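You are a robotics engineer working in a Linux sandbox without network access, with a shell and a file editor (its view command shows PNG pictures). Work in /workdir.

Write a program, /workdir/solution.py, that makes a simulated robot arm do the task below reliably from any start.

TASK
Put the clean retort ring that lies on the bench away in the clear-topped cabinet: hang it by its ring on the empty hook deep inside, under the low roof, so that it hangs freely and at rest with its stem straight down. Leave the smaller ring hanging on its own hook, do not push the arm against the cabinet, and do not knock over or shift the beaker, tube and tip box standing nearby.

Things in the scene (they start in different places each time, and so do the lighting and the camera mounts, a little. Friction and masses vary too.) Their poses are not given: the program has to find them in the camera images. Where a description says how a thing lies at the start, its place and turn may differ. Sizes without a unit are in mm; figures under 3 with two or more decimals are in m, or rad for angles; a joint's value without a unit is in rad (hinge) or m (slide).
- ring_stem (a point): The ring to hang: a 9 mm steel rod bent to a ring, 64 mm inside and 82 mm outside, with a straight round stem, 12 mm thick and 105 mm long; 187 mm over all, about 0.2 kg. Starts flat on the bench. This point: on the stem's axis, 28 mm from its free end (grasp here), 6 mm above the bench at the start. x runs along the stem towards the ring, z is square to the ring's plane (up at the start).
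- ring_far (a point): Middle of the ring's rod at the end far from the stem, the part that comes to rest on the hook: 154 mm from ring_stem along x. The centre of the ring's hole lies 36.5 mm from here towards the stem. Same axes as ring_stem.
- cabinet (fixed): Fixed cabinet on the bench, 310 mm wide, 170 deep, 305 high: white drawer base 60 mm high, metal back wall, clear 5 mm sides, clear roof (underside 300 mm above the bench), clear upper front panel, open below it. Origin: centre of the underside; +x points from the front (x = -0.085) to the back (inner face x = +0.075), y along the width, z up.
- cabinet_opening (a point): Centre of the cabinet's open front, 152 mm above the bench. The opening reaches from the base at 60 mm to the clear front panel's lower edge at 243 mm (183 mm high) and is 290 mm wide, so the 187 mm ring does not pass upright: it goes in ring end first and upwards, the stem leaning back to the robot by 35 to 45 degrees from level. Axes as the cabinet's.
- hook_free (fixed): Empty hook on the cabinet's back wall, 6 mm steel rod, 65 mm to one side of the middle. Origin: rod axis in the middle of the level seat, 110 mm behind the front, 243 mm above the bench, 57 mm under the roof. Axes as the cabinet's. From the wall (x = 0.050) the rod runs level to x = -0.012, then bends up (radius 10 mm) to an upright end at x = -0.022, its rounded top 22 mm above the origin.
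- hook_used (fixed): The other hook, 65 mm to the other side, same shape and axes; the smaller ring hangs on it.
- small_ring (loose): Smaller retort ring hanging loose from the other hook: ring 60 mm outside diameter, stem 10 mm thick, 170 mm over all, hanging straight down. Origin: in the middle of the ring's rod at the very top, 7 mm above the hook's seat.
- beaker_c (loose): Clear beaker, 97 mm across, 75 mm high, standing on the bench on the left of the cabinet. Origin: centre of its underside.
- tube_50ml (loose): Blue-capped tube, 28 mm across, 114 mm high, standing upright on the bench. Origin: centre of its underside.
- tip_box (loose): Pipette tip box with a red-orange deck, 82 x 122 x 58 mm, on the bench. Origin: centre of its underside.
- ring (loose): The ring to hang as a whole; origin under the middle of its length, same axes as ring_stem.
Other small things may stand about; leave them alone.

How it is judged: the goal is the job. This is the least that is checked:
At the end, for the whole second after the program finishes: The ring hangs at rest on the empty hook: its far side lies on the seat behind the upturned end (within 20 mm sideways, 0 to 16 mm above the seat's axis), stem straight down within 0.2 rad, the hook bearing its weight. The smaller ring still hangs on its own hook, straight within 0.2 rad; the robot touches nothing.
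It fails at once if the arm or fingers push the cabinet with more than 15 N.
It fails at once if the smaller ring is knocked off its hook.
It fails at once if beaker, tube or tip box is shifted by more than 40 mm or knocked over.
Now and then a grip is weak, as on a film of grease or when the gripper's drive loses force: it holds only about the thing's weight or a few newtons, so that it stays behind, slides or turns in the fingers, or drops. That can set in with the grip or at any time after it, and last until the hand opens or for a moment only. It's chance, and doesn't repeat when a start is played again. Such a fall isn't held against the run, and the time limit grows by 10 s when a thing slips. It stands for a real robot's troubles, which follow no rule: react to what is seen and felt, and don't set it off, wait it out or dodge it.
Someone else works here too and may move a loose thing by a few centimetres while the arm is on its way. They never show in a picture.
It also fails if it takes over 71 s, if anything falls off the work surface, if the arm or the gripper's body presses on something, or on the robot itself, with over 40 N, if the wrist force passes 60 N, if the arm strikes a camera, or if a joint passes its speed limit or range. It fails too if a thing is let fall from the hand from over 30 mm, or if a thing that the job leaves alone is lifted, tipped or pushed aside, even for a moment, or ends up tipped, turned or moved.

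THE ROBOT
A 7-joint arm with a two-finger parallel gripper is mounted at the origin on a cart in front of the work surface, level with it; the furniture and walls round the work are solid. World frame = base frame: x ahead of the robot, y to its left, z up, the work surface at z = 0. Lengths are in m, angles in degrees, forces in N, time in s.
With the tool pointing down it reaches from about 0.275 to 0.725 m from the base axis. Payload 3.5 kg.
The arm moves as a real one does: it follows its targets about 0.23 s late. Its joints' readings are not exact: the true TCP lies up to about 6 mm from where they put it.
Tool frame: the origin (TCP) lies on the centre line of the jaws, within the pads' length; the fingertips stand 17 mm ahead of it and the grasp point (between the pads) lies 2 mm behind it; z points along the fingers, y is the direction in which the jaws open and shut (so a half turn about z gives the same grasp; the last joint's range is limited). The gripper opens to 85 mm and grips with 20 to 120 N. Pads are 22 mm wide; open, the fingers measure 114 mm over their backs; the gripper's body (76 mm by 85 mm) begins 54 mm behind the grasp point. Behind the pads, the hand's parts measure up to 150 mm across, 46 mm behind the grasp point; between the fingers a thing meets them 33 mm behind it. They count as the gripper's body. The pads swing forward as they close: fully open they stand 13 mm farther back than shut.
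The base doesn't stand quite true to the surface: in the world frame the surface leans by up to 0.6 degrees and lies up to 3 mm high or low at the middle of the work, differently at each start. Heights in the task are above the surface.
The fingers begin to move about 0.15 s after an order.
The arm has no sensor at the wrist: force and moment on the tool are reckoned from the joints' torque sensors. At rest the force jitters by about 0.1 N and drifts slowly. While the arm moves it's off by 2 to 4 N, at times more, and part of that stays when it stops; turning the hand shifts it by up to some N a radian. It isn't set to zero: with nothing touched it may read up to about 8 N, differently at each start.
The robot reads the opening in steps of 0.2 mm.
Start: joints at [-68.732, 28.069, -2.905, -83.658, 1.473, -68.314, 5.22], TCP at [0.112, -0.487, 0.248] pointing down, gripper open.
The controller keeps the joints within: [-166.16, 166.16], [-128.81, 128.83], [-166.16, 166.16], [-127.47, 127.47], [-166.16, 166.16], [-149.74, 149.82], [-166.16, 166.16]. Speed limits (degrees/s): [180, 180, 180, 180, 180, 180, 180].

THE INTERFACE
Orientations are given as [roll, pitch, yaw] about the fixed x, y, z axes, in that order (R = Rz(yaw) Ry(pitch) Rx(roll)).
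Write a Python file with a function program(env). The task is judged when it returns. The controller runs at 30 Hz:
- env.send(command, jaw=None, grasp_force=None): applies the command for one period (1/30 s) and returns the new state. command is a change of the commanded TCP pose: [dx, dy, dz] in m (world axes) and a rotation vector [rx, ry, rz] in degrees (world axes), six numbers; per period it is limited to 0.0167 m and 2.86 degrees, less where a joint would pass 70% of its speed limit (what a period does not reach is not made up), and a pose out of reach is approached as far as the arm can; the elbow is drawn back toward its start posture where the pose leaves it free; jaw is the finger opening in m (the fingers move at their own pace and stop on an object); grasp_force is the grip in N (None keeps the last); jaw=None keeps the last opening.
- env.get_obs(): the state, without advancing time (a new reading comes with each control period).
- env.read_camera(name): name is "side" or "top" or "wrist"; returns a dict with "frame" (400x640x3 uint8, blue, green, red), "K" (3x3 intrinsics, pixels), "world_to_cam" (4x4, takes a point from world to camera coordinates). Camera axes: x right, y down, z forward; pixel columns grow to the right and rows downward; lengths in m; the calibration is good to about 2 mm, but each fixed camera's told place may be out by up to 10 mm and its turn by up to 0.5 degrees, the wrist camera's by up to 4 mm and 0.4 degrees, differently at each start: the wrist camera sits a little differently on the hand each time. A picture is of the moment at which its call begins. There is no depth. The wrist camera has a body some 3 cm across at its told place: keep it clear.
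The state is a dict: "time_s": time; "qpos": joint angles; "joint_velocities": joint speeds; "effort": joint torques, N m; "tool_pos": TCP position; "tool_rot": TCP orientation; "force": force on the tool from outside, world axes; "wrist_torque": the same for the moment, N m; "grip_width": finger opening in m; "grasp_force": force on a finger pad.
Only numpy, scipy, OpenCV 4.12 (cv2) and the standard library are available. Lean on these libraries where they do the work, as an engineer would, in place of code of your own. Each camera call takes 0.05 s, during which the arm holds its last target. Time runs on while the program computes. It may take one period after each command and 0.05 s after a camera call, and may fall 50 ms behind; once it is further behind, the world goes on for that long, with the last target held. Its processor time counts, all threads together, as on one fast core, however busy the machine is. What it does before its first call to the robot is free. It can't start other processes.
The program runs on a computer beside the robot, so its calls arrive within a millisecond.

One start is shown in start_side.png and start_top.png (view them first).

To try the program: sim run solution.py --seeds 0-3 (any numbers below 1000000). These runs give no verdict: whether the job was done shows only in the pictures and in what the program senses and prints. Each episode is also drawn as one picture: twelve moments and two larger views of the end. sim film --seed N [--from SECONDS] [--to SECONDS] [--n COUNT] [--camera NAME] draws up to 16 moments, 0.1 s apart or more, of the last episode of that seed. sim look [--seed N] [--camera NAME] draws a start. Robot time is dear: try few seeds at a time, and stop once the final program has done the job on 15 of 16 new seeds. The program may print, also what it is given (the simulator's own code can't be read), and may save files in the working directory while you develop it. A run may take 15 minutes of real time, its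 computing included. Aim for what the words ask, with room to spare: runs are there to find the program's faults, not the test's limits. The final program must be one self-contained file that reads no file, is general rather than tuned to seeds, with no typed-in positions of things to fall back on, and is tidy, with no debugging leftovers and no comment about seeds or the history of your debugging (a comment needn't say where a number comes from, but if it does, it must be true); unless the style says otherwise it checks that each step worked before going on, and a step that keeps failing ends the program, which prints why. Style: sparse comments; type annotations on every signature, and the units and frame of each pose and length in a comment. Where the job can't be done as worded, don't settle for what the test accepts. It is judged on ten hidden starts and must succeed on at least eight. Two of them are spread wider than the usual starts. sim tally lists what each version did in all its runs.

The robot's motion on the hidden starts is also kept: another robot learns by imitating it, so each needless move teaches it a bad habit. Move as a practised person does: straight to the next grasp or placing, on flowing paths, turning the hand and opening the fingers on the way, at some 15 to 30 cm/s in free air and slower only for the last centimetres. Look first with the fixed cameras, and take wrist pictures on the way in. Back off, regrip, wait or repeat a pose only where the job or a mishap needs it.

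View /workdir/start_side.png

View /workdir/start_top.png

```bash
cd /workdir; ls -la; sim --help; sim run --help; sim look --help; sim film --help; nproc; python3 -V
```

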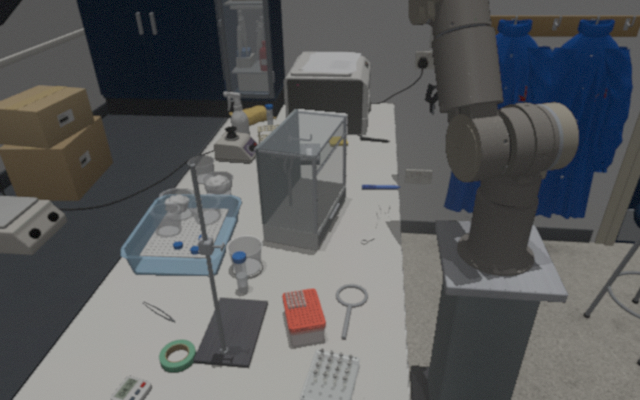

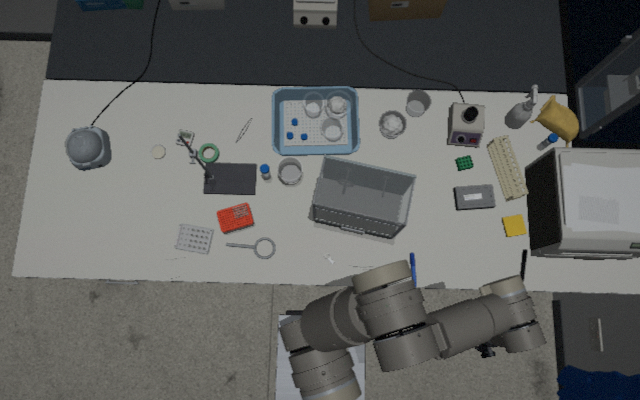

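```text
total 760
drwxr-xr-x  3 agent agent   4096 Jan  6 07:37 .
drwxr-xr-x 23 root  root    4096 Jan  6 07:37 ..
drwxr-xr-x  2 agent agent   4096 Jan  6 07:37 pics
-rw-r--r--  1 agent agent 363800 Jan  1  1970 start_side.png
-rw-r--r--  1 agent agent 399880 Jan  1  1970 start_top.png
usage: sim [-h] {run,look,film,tally} ...

positional arguments:
  {run,look,film,tally}

options:
  -h, --help            show this help message and exit
usage: sim run [-h] [--seeds SEEDS] [--film] program

positional arguments:
  program

options:
  -h, --help     show this help message and exit
  --seeds SEEDS
  --film
usage: sim look [-h] [--seed SEED] [--camera CAMERA]

options:
  -h, --help       show this help message and exit
  --seed SEED
  --camera CAMERA
usage: sim film [-h] [--seed SEED] [--from START] [--to STOP] [--n N]
                [--camera CAMERA]

options:
  -h, --help       show this help message and exit
  --seed SEED
  --from START
  --to STOP
  --n N
  --camera CAMERA
4
Python 3.13.15
```

```bash
cd /workdir; mkdir -p d; cat > probe.py <<'E'
import numpy as np, pickle, time, os
def program(env):
    o=env.get_obs(); print(o)
    d={'obs':o}
    for c in ('side','top','wrist'):
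        d[c]=env.read_camera(c); print(c,d[c]['K'],np.linalg.inv(d[c]['world_to_cam']).round(4))
    n=len([f for f in os.listdir('d') if f.startswith('start')])
    pickle.dump(d,open(f'd/start{n}.pkl','wb'))
E
sim run probe.py --seeds 0; ls pics d; sim look --seed 1; sim look --seed 1 --camera wrist; sim tally; python3 -c "import cv2,scipy;print(cv2.__version__,scipy.__version__)"; pip list 2>/dev/null
```

```text
seed 0: ran (1.45 s)
  peaks (forces smoothed over 0.04 s; joint_speed as a share of its limit): {'wrist_N': 0.07, 'joint_speed': 0.0}
  printed:
    {'time_s': 0.0, 'qpos': array([-68.72868195,  28.07182424,  -2.8045362 , -84.03087373,
             1.53046222, -68.31277383,   5.21980451]), 'joint_velocities': array([-0.06041866, -0.08057853, -0.06619378, -0.01331121,  0.07373989,
            0.27798873,  0.03393535]), 'effort': array([ -2.10822236, -77.96828037,  -9.43039811,  26.02932567,
            -3.38642376,   0.96243401,   0.17717727]), 'tool_pos': array([ 0.11215629, -0.48424659,  0.24604573]), 'tool_rot': array([-179.93607793,    0.38826912,  -76.9976861 ]), 'force': array([ 2.70115818,  3.57518819, -5.8853262 ]), 'wrist_torque': array([ 0.60619076, -0.18377125,  0.16445008]), 'grasp_force': 0.0, 'grip_width': 0.085324}
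    side [[472.94632478   0.         312.94315679]
     [  0.         472.94632478 199.81604399]
     [  0.           0.           1.        ]] [[-0.9896 -0.0637  0.1293  0.3449]
     [-0.1438  0.4976 -0.8554  1.1385]
     [-0.0099 -0.8651 -0.5015  0.8268]
     [ 0.      0.      0.      1.    ]]
    top [[482.35309013   0.         319.08351891]
     [  0.         482.35309013 205.73811737]
     [  0.           0.           1.        ]] [[-0.0056 -0.9772  0.2122  0.1846]
     [-1.      0.0065  0.0035  0.0205]
     [-0.0048 -0.2121 -0.9772  1.7917]
     [ 0.      0.      0.      1.    ]]
    wrist [[364.38245175   0.         321.28054138]
     [  0.         364.38245175 199.76546741]
     [  0.           0.           1.        ]] [[-0.974  -0.2159 -0.0682  0.1144]
     [-0.2264  0.9271  0.2987 -0.5637]
     [-0.0012  0.3064 -0.9519  0.3716]
     [ 0.      0.      0.      1.    ]]
1 run
d:
start0.pkl

pics:
picture: /workdir/pics/look_1.png
picture: /workdir/pics/look_2.png
version 1, probe.py: 1 runs, on seeds 0; peak wrist force 0 N, highest fall 0 mm, largest shift of a thing to be left alone 0 mm
The program as it stands hasn't run.
4.12.0 1.16.1
```

View /workdir/pics/look_1.png

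View /workdir/pics/look_2.png

```bash
cd /workdir; cat > v.py <<'E'
import pickle,cv2,numpy as np
d=pickle.load(open('d/start0.pkl','rb'))
a=cv2.resize(d['top']['frame'][120:300,180:460],None,fx=4.5,fy=4.5,interpolation=cv2.INTER_CUBIC)
b=cv2.resize(d['side']['frame'][90:370,200:420],None,fx=4,fy=4,interpolation=cv2.INTER_CUBIC)
cv2.imwrite('pics/a.png',a);cv2.imwrite('pics/b.png',b)
E
python3 v.py; python3 -c "import cv2; print(cv2.imread('pics/look_1.png').shape)"; python3 -c "import matplotlib"; python3 -c "import mujoco"
```

View /workdir/pics/a.png

View /workdir/pics/b.png

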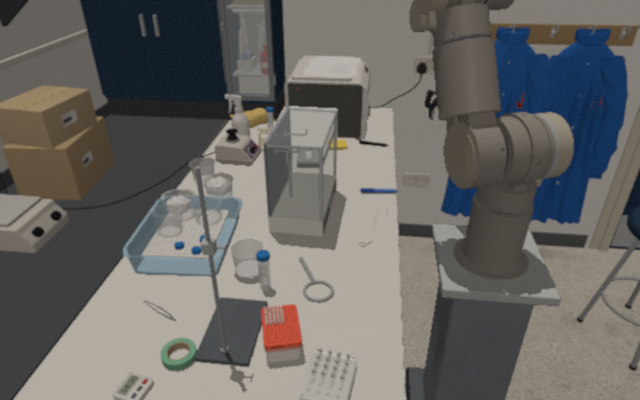

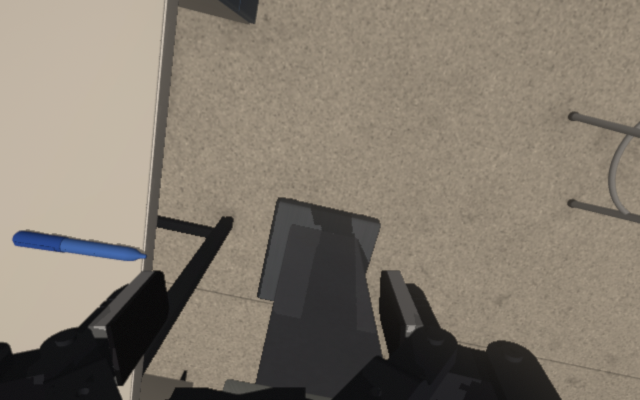

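```text
(400, 640, 3)
Traceback (most recent call last):
  File "<string>", line 1, in <module>
    import matplotlib
ModuleNotFoundError: No module named 'matplotlib'
```

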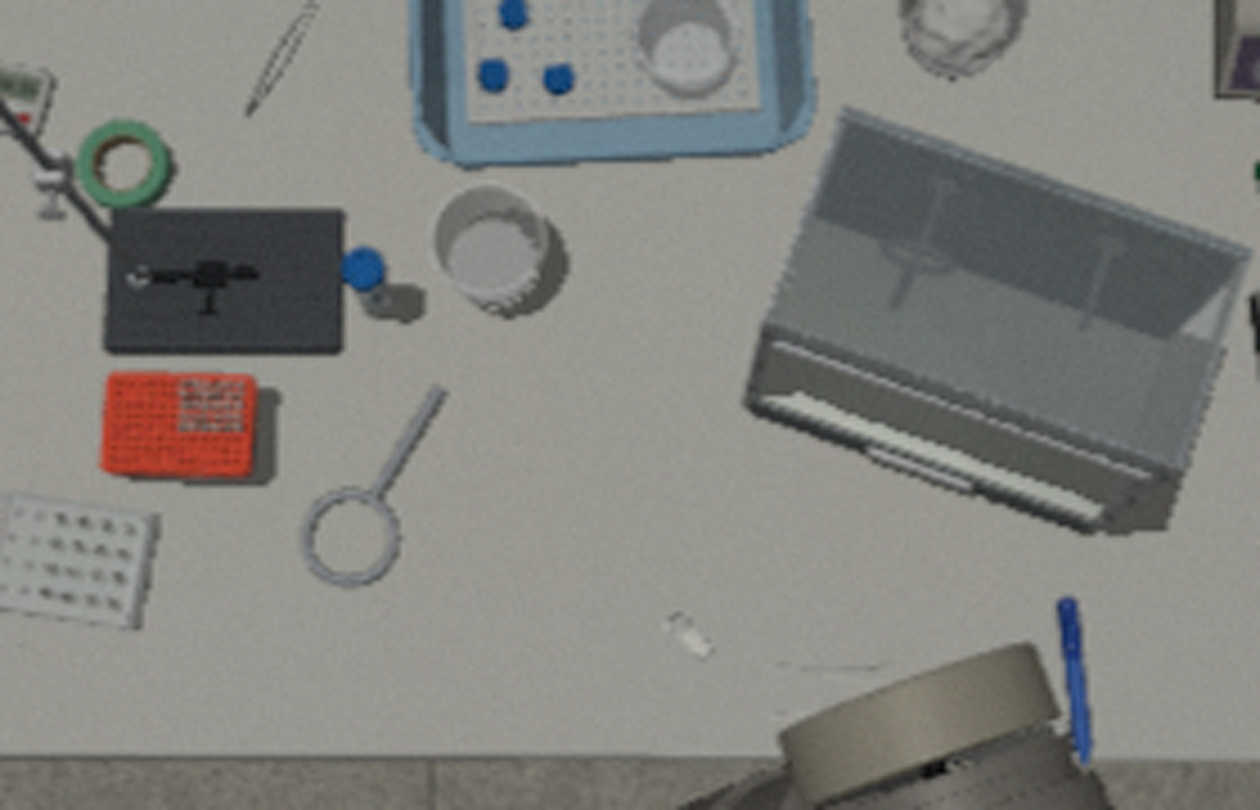

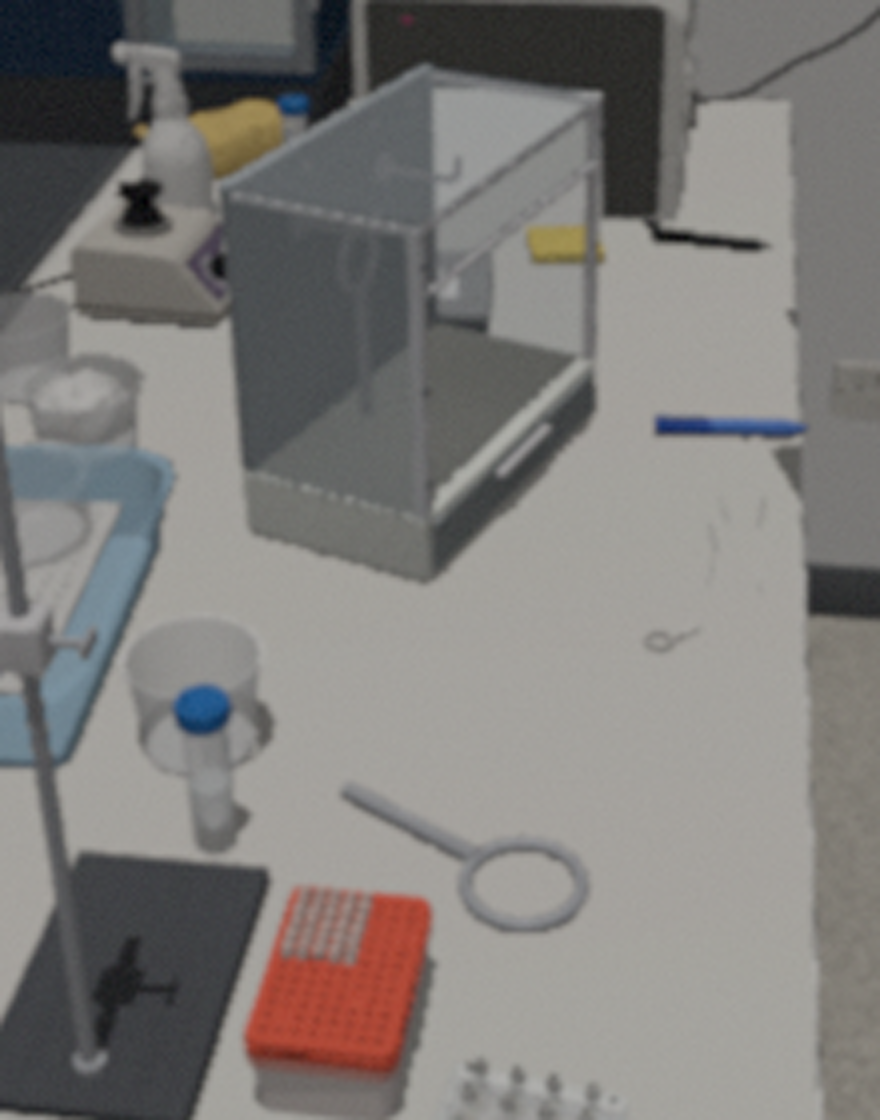

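```bash
cd /workdir; for s in $(seq 1 24); do p=$(sim look --seed $s --camera top | awk '{print $2}'); cp $p d/top_$s.png; done
python3 - <<'E'
import cv2,numpy as np
ims=[cv2.resize(cv2.imread(f'd/top_{s}.png')[110:310,170:470],None,fx=1.5,fy=1.5,interpolation=cv2.INTER_CUBIC) for s in range(1,25)]
cv2.imwrite('pics/a.png',np.vstack([np.hstack(ims[i*4:i*4+4]) for i in range(3)]))
cv2.imwrite('pics/b.png',np.vstack([np.hstack(ims[i*4:i*4+4]) for i in range(3,6)]))
E
```

View /workdir/pics/a.png

View /workdir/pics/b.png

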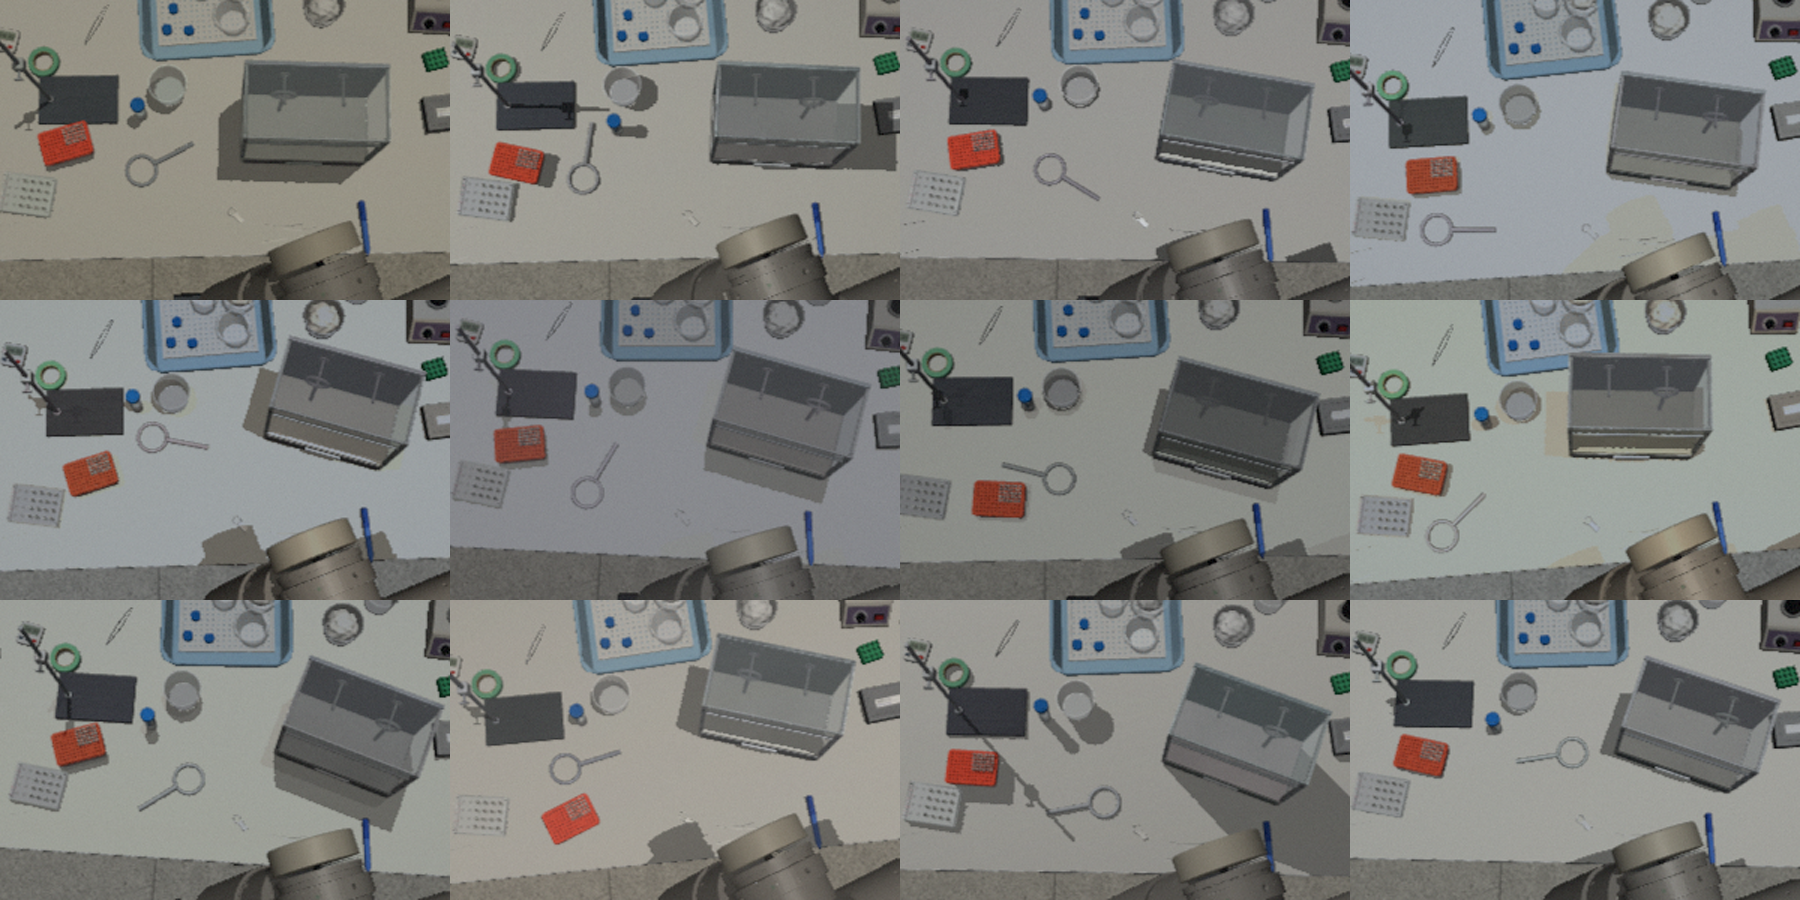

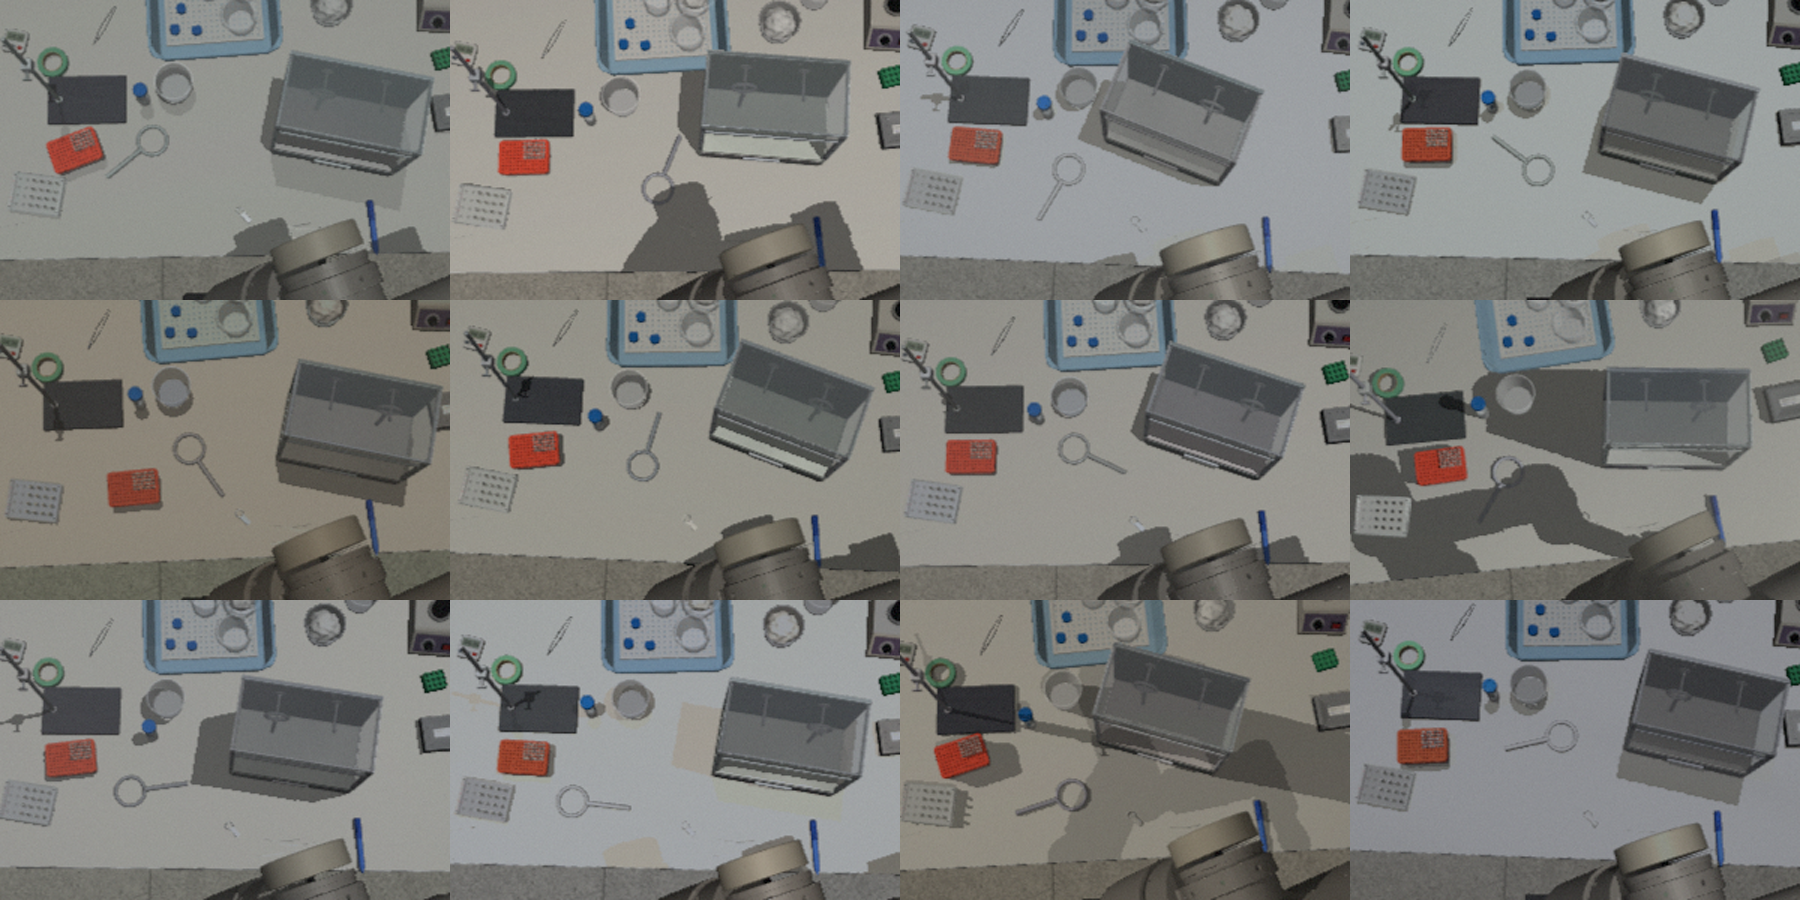

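```bash
cd /workdir; cat > probe2.py <<'E'
import numpy as np, pickle, time, os
from scipy.spatial.transform import Rotation as R
def rot(az,tilt,spin=0):
    return R.from_euler('z',az,degrees=True)*R.from_euler('y',-tilt,degrees=True)*R.from_euler('x',180,degrees=True)*R.from_euler('z',spin,degrees=True)
def program(env):
    o=env.get_obs(); log=[]; pics=[]
    st={'p':o['tool_pos'].copy(),'r':R.from_euler('xyz',o['tool_rot'],degrees=True)}
    def step(p,r,jaw=None):
        o=env.send(np.r_[p-st['p'],(r*st['r'].inv()).as_rotvec(degrees=True)],jaw=jaw); st['p']=p; st['r']=r
        log.append((o,p,r.as_matrix()))
    def go(p,r,T,jaw=None,cams=('wrist',)):
        p0,r0=st['p'],st['r']; p=np.array(p); w=(r*r0.inv()).as_rotvec(); n=int(T*30)
        for i in range(1,n+1):
            s=.5-.5*np.cos(np.pi*i/n); step(p0+(p-p0)*s,R.from_rotvec(w*s)*r0,jaw)
        for i in range(15): step(p,r)
        o=env.get_obs(); pics.append((o,{c:env.read_camera(c) for c in cams}))
        print(round(o['time_s'],2),o['qpos'].round(1),((o['tool_pos']-p)*1000).round(1),o['force'].round(1))
    A=('wrist','side','top')
    pics.append((o,{c:env.read_camera(c) for c in A}))
    go([.28,-.36,.38],rot(-30,30),2,0.04)
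    go([.38,-.12,.40],rot(-10,50),1.8,0.03,A)
    go([.38,.10,.38],rot(-10,45),1.5,0.012)
    go([.40,.28,.25],rot(35,0,-40),2.2,0.0)
    go([.40,.30,.15],rot(35,0,-110),1.8,0.04,A)
    go([.38,.1,.25],rot(10,30),2.5)
    go([.42,-.10,.22],rot(-15,60),1.8,None,A)
    go([.44,-.11,.20],rot(-15,75),1.5,None,A)
    pickle.dump((log,pics),open('d/p2.pkl','wb'))
E
python3 - <<'E'
import pickle,numpy as np
d=pickle.load(open('d/start0.pkl','rb'))['top']
T=np.linalg.inv(d['world_to_cam'])
for u,v,z in [(765,325,.305),(1185,470,.305),(845,108,.305),(1250,250,.305),(350,537,0),(750,405,0),(1095,530,0)]:
    r=T[:3,:3]@np.linalg.inv(d['K'])@[u/4.5+180,v/4.5+120,1]; print(T[:3,3]+r*(z-T[2,3])/r[2])
E
```

```text
[ 0.55063598 -0.07250315  0.305     ]
[ 0.4450313  -0.36196308  0.305     ]
[ 0.71120557 -0.13322415  0.305     ]
[ 0.60307106 -0.41756233  0.305     ]
[0.44637012 0.25732289 0.        ]
[ 0.55639856 -0.07761534  0.        ]
[ 0.44831283 -0.36261547  0.        ]
```

```bash
cd /workdir; python3 - <<'E'
s=open('probe2.py').read()
a=s.index("    go([.28,-.36"); b=s.index("    pickle.dump")
s=s[:a]+"""    go([.28,-.34,.38],rot(-20,30),2,0.04)
    go([.40,-.18,.38],rot(-22,50),1.8,0.03,A)
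    go([.42,.0,.36],rot(-35,45),1.5,0.012)
    go([.40,.25,.25],rot(35,0,-40),2.4,0.0)
    go([.45,.25,.13],rot(35,0,-110),1.8,0.04,A)
    go([.38,.05,.25],rot(10,30),2.5)
    go([.42,-.18,.22],rot(-20,55),1.8,None,A)
    go([.44,-.19,.20],rot(-20,70),1.5,None,A)
"""+s[b:]
open('probe2.py','w').write(s)
E
sim run probe2.py --seeds 0
```

```text
seed 0: stopped at 14.73 s: the arm or the gripper's body pressed on something with over 40 N (14.73 s)
  peaks (forces smoothed over 0.04 s; joint_speed as a share of its limit): {'wrist_N': 40.94, 'joint_speed': 0.68}
  printed:
    2.65 [ -53.    -1.4   -5.  -100.9   21.4  -57.5  -45.7] [-0.5 -3.   2.2] [ -4.5   1.  -11.5]
    5.0 [ -59.   -25.4   25.2 -127.2   38.9  -31.   -35.5] [  2.6 -22.4  24.1] [ -3.7   0.2 -12.2]
    7.15 [-100.7  -78.8   42.  -122.7   69.1  -80.3  -21.7] [ -9.7 -40.1  31.3] [ -2.9   1.7 -11.8]
    10.1 [ -79.2  -49.2   93.7 -103.4   50.5  -80.8  -71.9] [ -9.1 -39.3  32.5] [ -4.9 -12.4  -4.7]
    12.45 [ -88.7  -40.5  128.  -109.6   38.9  -52.3 -125.2] [ -9.4 -39.9  32.1] [  3.8 -10.   -6.1]
seed 0 drawn, picture: /workdir/pics/film_2_0.png
1 run
```

View /workdir/pics/film_2_0.png

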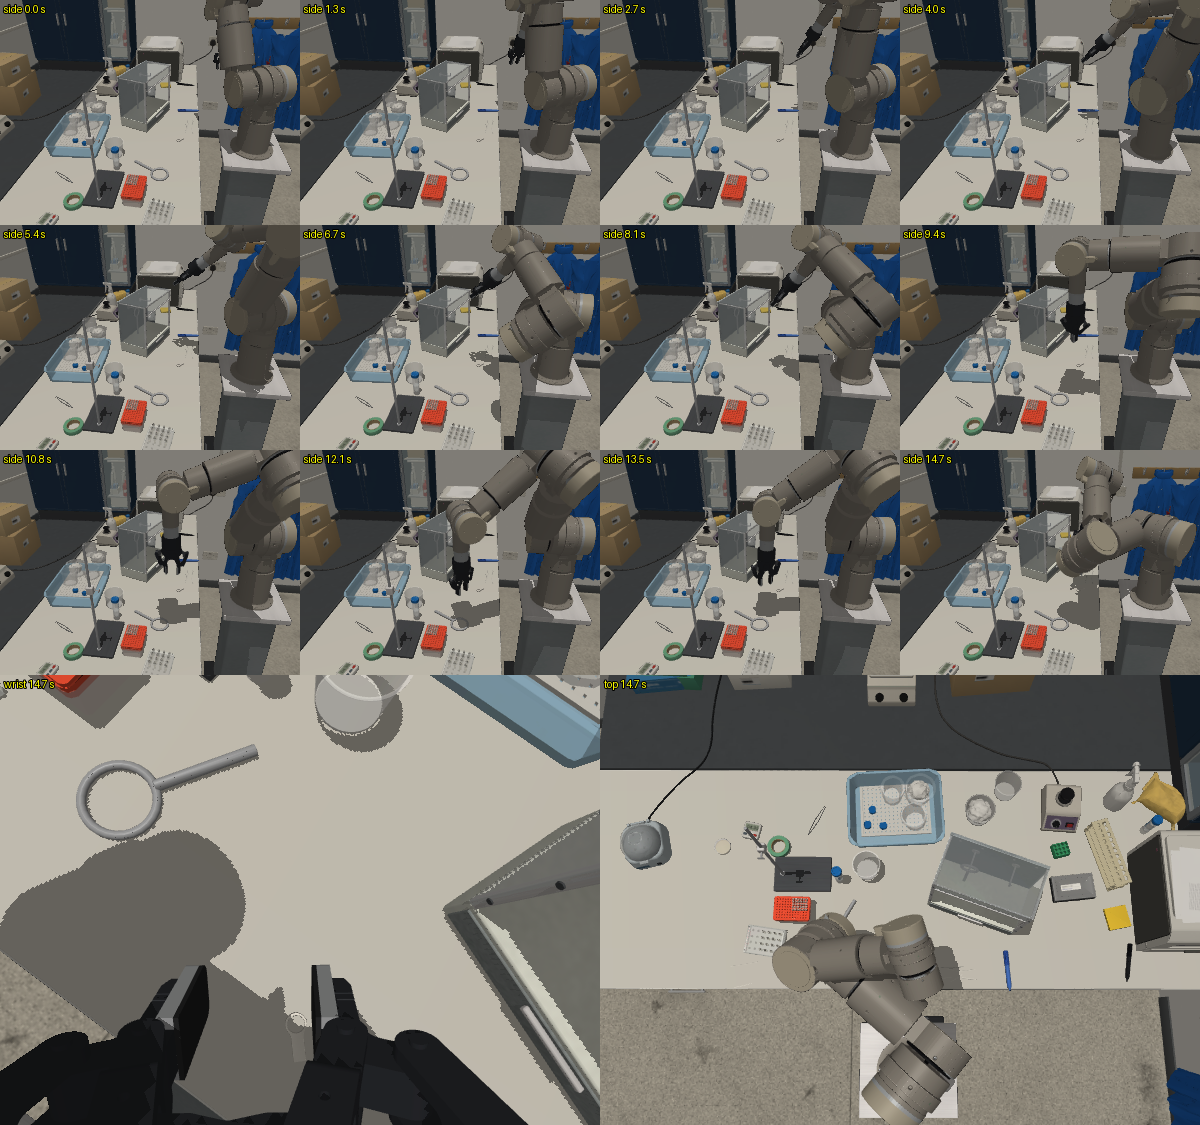

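```bash
cd /workdir; python3 - <<'E'
s=open('probe2.py').read()
a=s.index("    go([.28,-.34"); b=s.index("    pickle.dump")
s=s[:a]+"""    try:
        go([.25,-.42,.42],rot(-30,25),1.6,0.04)
        go([.45,-.25,.46],rot(-25,35),1.6,0.03,A)
        go([.46,.0,.44],rot(-30,25),1.5,0.012)
        go([.42,.25,.25],rot(35,0,-40),2.2,0.0)
        go([.45,.25,.13],rot(35,0,-110),1.6,0.04,A)
        go([.40,.05,.25],rot(10,10),2.2)
        go([.42,-.18,.20],rot(-20,30),1.6,None,A)
        go([.44,-.19,.14],rot(-20,50),1.5,None,A)
    finally:
    """+s[b:]
open('probe2.py','w').write(s)
E
sim run probe2.py --seeds 0
```

```text
seed 0: ran (20.05 s)
  peaks (forces smoothed over 0.04 s; joint_speed as a share of its limit): {'wrist_N': 0.86, 'joint_speed': 0.7}
  printed:
    2.25 [-61.9   4.9  -0.5 -86.4  14.4 -67.4 -35.3] [-0.4 -2.9  2.3] [ -3.6   3.1 -11.7]
    4.4 [-29.   -4.3   6.6 -97.9  -1.5 -51.    3.4] [-0.7 -3.2  1.9] [ -3.9   1.8 -11.6]
    6.55 [   3.4   -4.3   16.7 -100.4  -19.5  -68.2   55.2] [-0.2 -3.5  2.3] [-2.6  1.2 -9.8]
    9.3 [ 27.6  21.   12.9 -92.5  -4.8 -66.7 -33.3] [-0.1 -3.2  2.4] [ -5.2 -12.1  -5.6]
    11.45 [  26.3   32.8   12.5  -96.6   -8.1  -51.5 -103. ] [-0.2 -3.   2.4] [  3.  -11.2  -7.5]
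    14.3 [  38.5   18.1  -28.5 -103.8   11.1  -50.4   -9. ] [-0.2 -2.7  2.4] [-7.9 -1.2 -7.4]
    16.45 [   3.6   18.5  -22.7 -119.8   23.4  -13.8  -22.2] [-0.1 -2.7  2.6] [-5.1  1.7 -9.5]
    18.6 [ -18.4   26.4  -25.6 -125.9  114.6  -25.8 -130.5] [-18.8   6.1  16.2] [ -3.4  -0.4 -10.8]
seed 0 drawn, picture: /workdir/pics/film_3_0.png
1 run
```

```bash
cd /workdir; cat > fitkin.py <<'E'
import pickle,numpy as np
from scipy.spatial.transform import Rotation as R
from scipy.optimize import least_squares
np.set_printoptions(precision=4,suppress=True,linewidth=160)
log,pics=pickle.load(open('d/p2.pkl','rb'))
Q=np.radians([l[0]['qpos'] for l in log]);P=np.array([l[0]['tool_pos'] for l in log]);RR=R.from_euler('xyz',[l[0]['tool_rot'] for l in log],degrees=True).as_matrix()
def fk(x,Q):
    Rm=np.tile(np.eye(3),(len(Q),1,1));p=np.zeros((len(Q),3))
    for i in range(7):
        w=x[i*6:i*6+3];w=w/np.linalg.norm(w);c=x[i*6+3:i*6+6]
        Ri=R.from_rotvec(Q[:,i,None]*w).as_matrix()
        p=p+np.einsum('nij,nj->ni',Rm,c-Ri@c);Rm=Rm@Ri
    return p+Rm@x[42:45],Rm@R.from_rotvec(x[45:48]).as_matrix()
def res(x):
    p,r=fk(x,Q[::3]);g=[[np.linalg.norm(x[i*6:i*6+3])-1,x[i*6:i*6+3]@x[i*6+3:i*6+6]] for i in range(7)]
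    return np.r_[(p-P[::3]).ravel(),.3*R.from_matrix(r@RR[::3].transpose(0,2,1)).as_rotvec().ravel(),np.ravel(g)]
x=np.r_[0,0,1,0,0,0, 0,1,0,0,0,.35, 0,0,1,0,0,0, 0,-1,0,0,0,.75, 0,0,1,0,0,0, 0,-1,0,0,0,1.15, 0,0,1,0,0,0, 0,0,1.5, 0,0,3.1]
s=least_squares(res,x);print(np.abs(s.fun).max(),s.fun.std());print(s.x[:42].reshape(7,6),s.x[42:])
for l in log[:12]: print(l[0]['time_s'],l[0]['qpos'],l[0]['tool_pos'],l[1])
for o,c in pics:
    T=np.eye(4);T[:3,:3]=R.from_euler('xyz',o['tool_rot'],degrees=True).as_matrix();T[:3,3]=o['tool_pos']
    M=np.linalg.inv(T)@np.linalg.inv(c['wrist']['world_to_cam']);print(M[:3,3],R.from_matrix(M[:3,:3]).as_euler('xyz',degrees=True))
import cv2
cv2.imwrite('pics/a.png',np.vstack([np.hstack([pics[i*3+j][1]['wrist']['frame'] for j in range(3)]) for i in range(3)]))
cv2.imwrite('pics/b.png',np.vstack([np.hstack([pics[j][1][c]['frame'] for j in (5,7,8)]) for c in ('side','top')]))
E
python3 fitkin.py
```

View /workdir/pics/a.png

View /workdir/pics/b.png

```text
7.216449660063518e-16 1.5143519309038074e-16
[[-0.      0.      1.      0.      0.      0.    ]
 [ 0.      1.     -0.      0.      0.      0.3447]
 [-0.      0.      1.      0.      0.1194 -0.    ]
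 [-0.     -1.      0.      0.      0.      0.7614]
 [-0.      0.      1.      0.      0.0201 -0.    ]
 [-0.     -1.      0.      0.      0.      1.0925]
 [-0.      0.      1.      0.     -0.056   0.    ]] [ 0.     -0.056   1.4366 -0.      0.      3.1416]
0.1833 [-68.7281  28.0699  -2.8043 -84.031    1.5305 -68.3126   5.2197] [ 0.1122 -0.4842  0.2461] [ 0.1123 -0.4842  0.2462]
0.2167 [-68.7288  28.0698  -2.8048 -84.0311   1.5302 -68.3125   5.2196] [ 0.1122 -0.4843  0.2461] [ 0.1127 -0.484   0.2468]
0.25 [-68.7306  28.0693  -2.8058 -84.0312   1.5301 -68.3125   5.2195] [ 0.1121 -0.4843  0.2461] [ 0.1135 -0.4836  0.2477]
0.2833 [-68.7317  28.0654  -2.8052 -84.0326   1.5304 -68.3124   5.2197] [ 0.1121 -0.4843  0.2461] [ 0.1145 -0.4832  0.249 ]
0.3167 [-68.7311  28.0508  -2.8029 -84.0348   1.5309 -68.3123   5.2085] [ 0.1122 -0.4843  0.2462] [ 0.1158 -0.4825  0.2507]
0.35 [-68.7312  28.0123  -2.8006 -84.0384   1.5318 -68.3124   5.1321] [ 0.1122 -0.4843  0.2465] [ 0.1174 -0.4818  0.2527]
0.3833 [-68.7266  27.939   -2.8041 -84.0419   1.531  -68.3103   5.0272] [ 0.1122 -0.4844  0.2471] [ 0.1193 -0.4809  0.255 ]
0.4167 [-68.7041  27.8181  -2.8085 -84.0458   1.5304 -68.2765   4.8748] [ 0.1125 -0.4847  0.2482] [ 0.1214 -0.4799  0.2577]
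0.45 [-68.654   27.6405  -2.8059 -84.0566   1.5291 -68.204    4.6704] [ 0.1132 -0.4852  0.2496] [ 0.1238 -0.4788  0.2607]
0.4833 [-68.5757  27.3991  -2.8047 -84.1192   1.5364 -68.1134   4.4099] [ 0.114  -0.4854  0.2514] [ 0.1264 -0.4776  0.264 ]
0.5167 [-68.4799  27.0978  -2.8046 -84.2436   1.5878 -68.0186   4.0901] [ 0.1151 -0.4852  0.2532] [ 0.1293 -0.4763  0.2676]
0.55 [-68.3738  26.7398  -2.7882 -84.4179   1.6642 -67.9189   3.7086] [ 0.1165 -0.4845  0.2552] [ 0.1323 -0.4748  0.2715]
[ 0.0771  0.0155 -0.1261] [-17.4536  -0.0066  89.9103]
[ 0.0771  0.0155 -0.1261] [-17.4538  -0.0068  89.9104]
[ 0.0771  0.0155 -0.1261] [-17.4538  -0.0066  89.9106]
[ 0.0771  0.0155 -0.1261] [-17.4538  -0.0067  89.9105]
[ 0.0771  0.0155 -0.1261] [-17.4537  -0.0067  89.9103]
[ 0.0771  0.0155 -0.1261] [-17.4536  -0.0065  89.9105]
[ 0.0771  0.0155 -0.1261] [-17.4537  -0.0068  89.9104]
[ 0.0771  0.0155 -0.1261] [-17.4538  -0.0066  89.9104]
[ 0.0771  0.0155 -0.1261] [-17.4536  -0.0066  89.9103]
```

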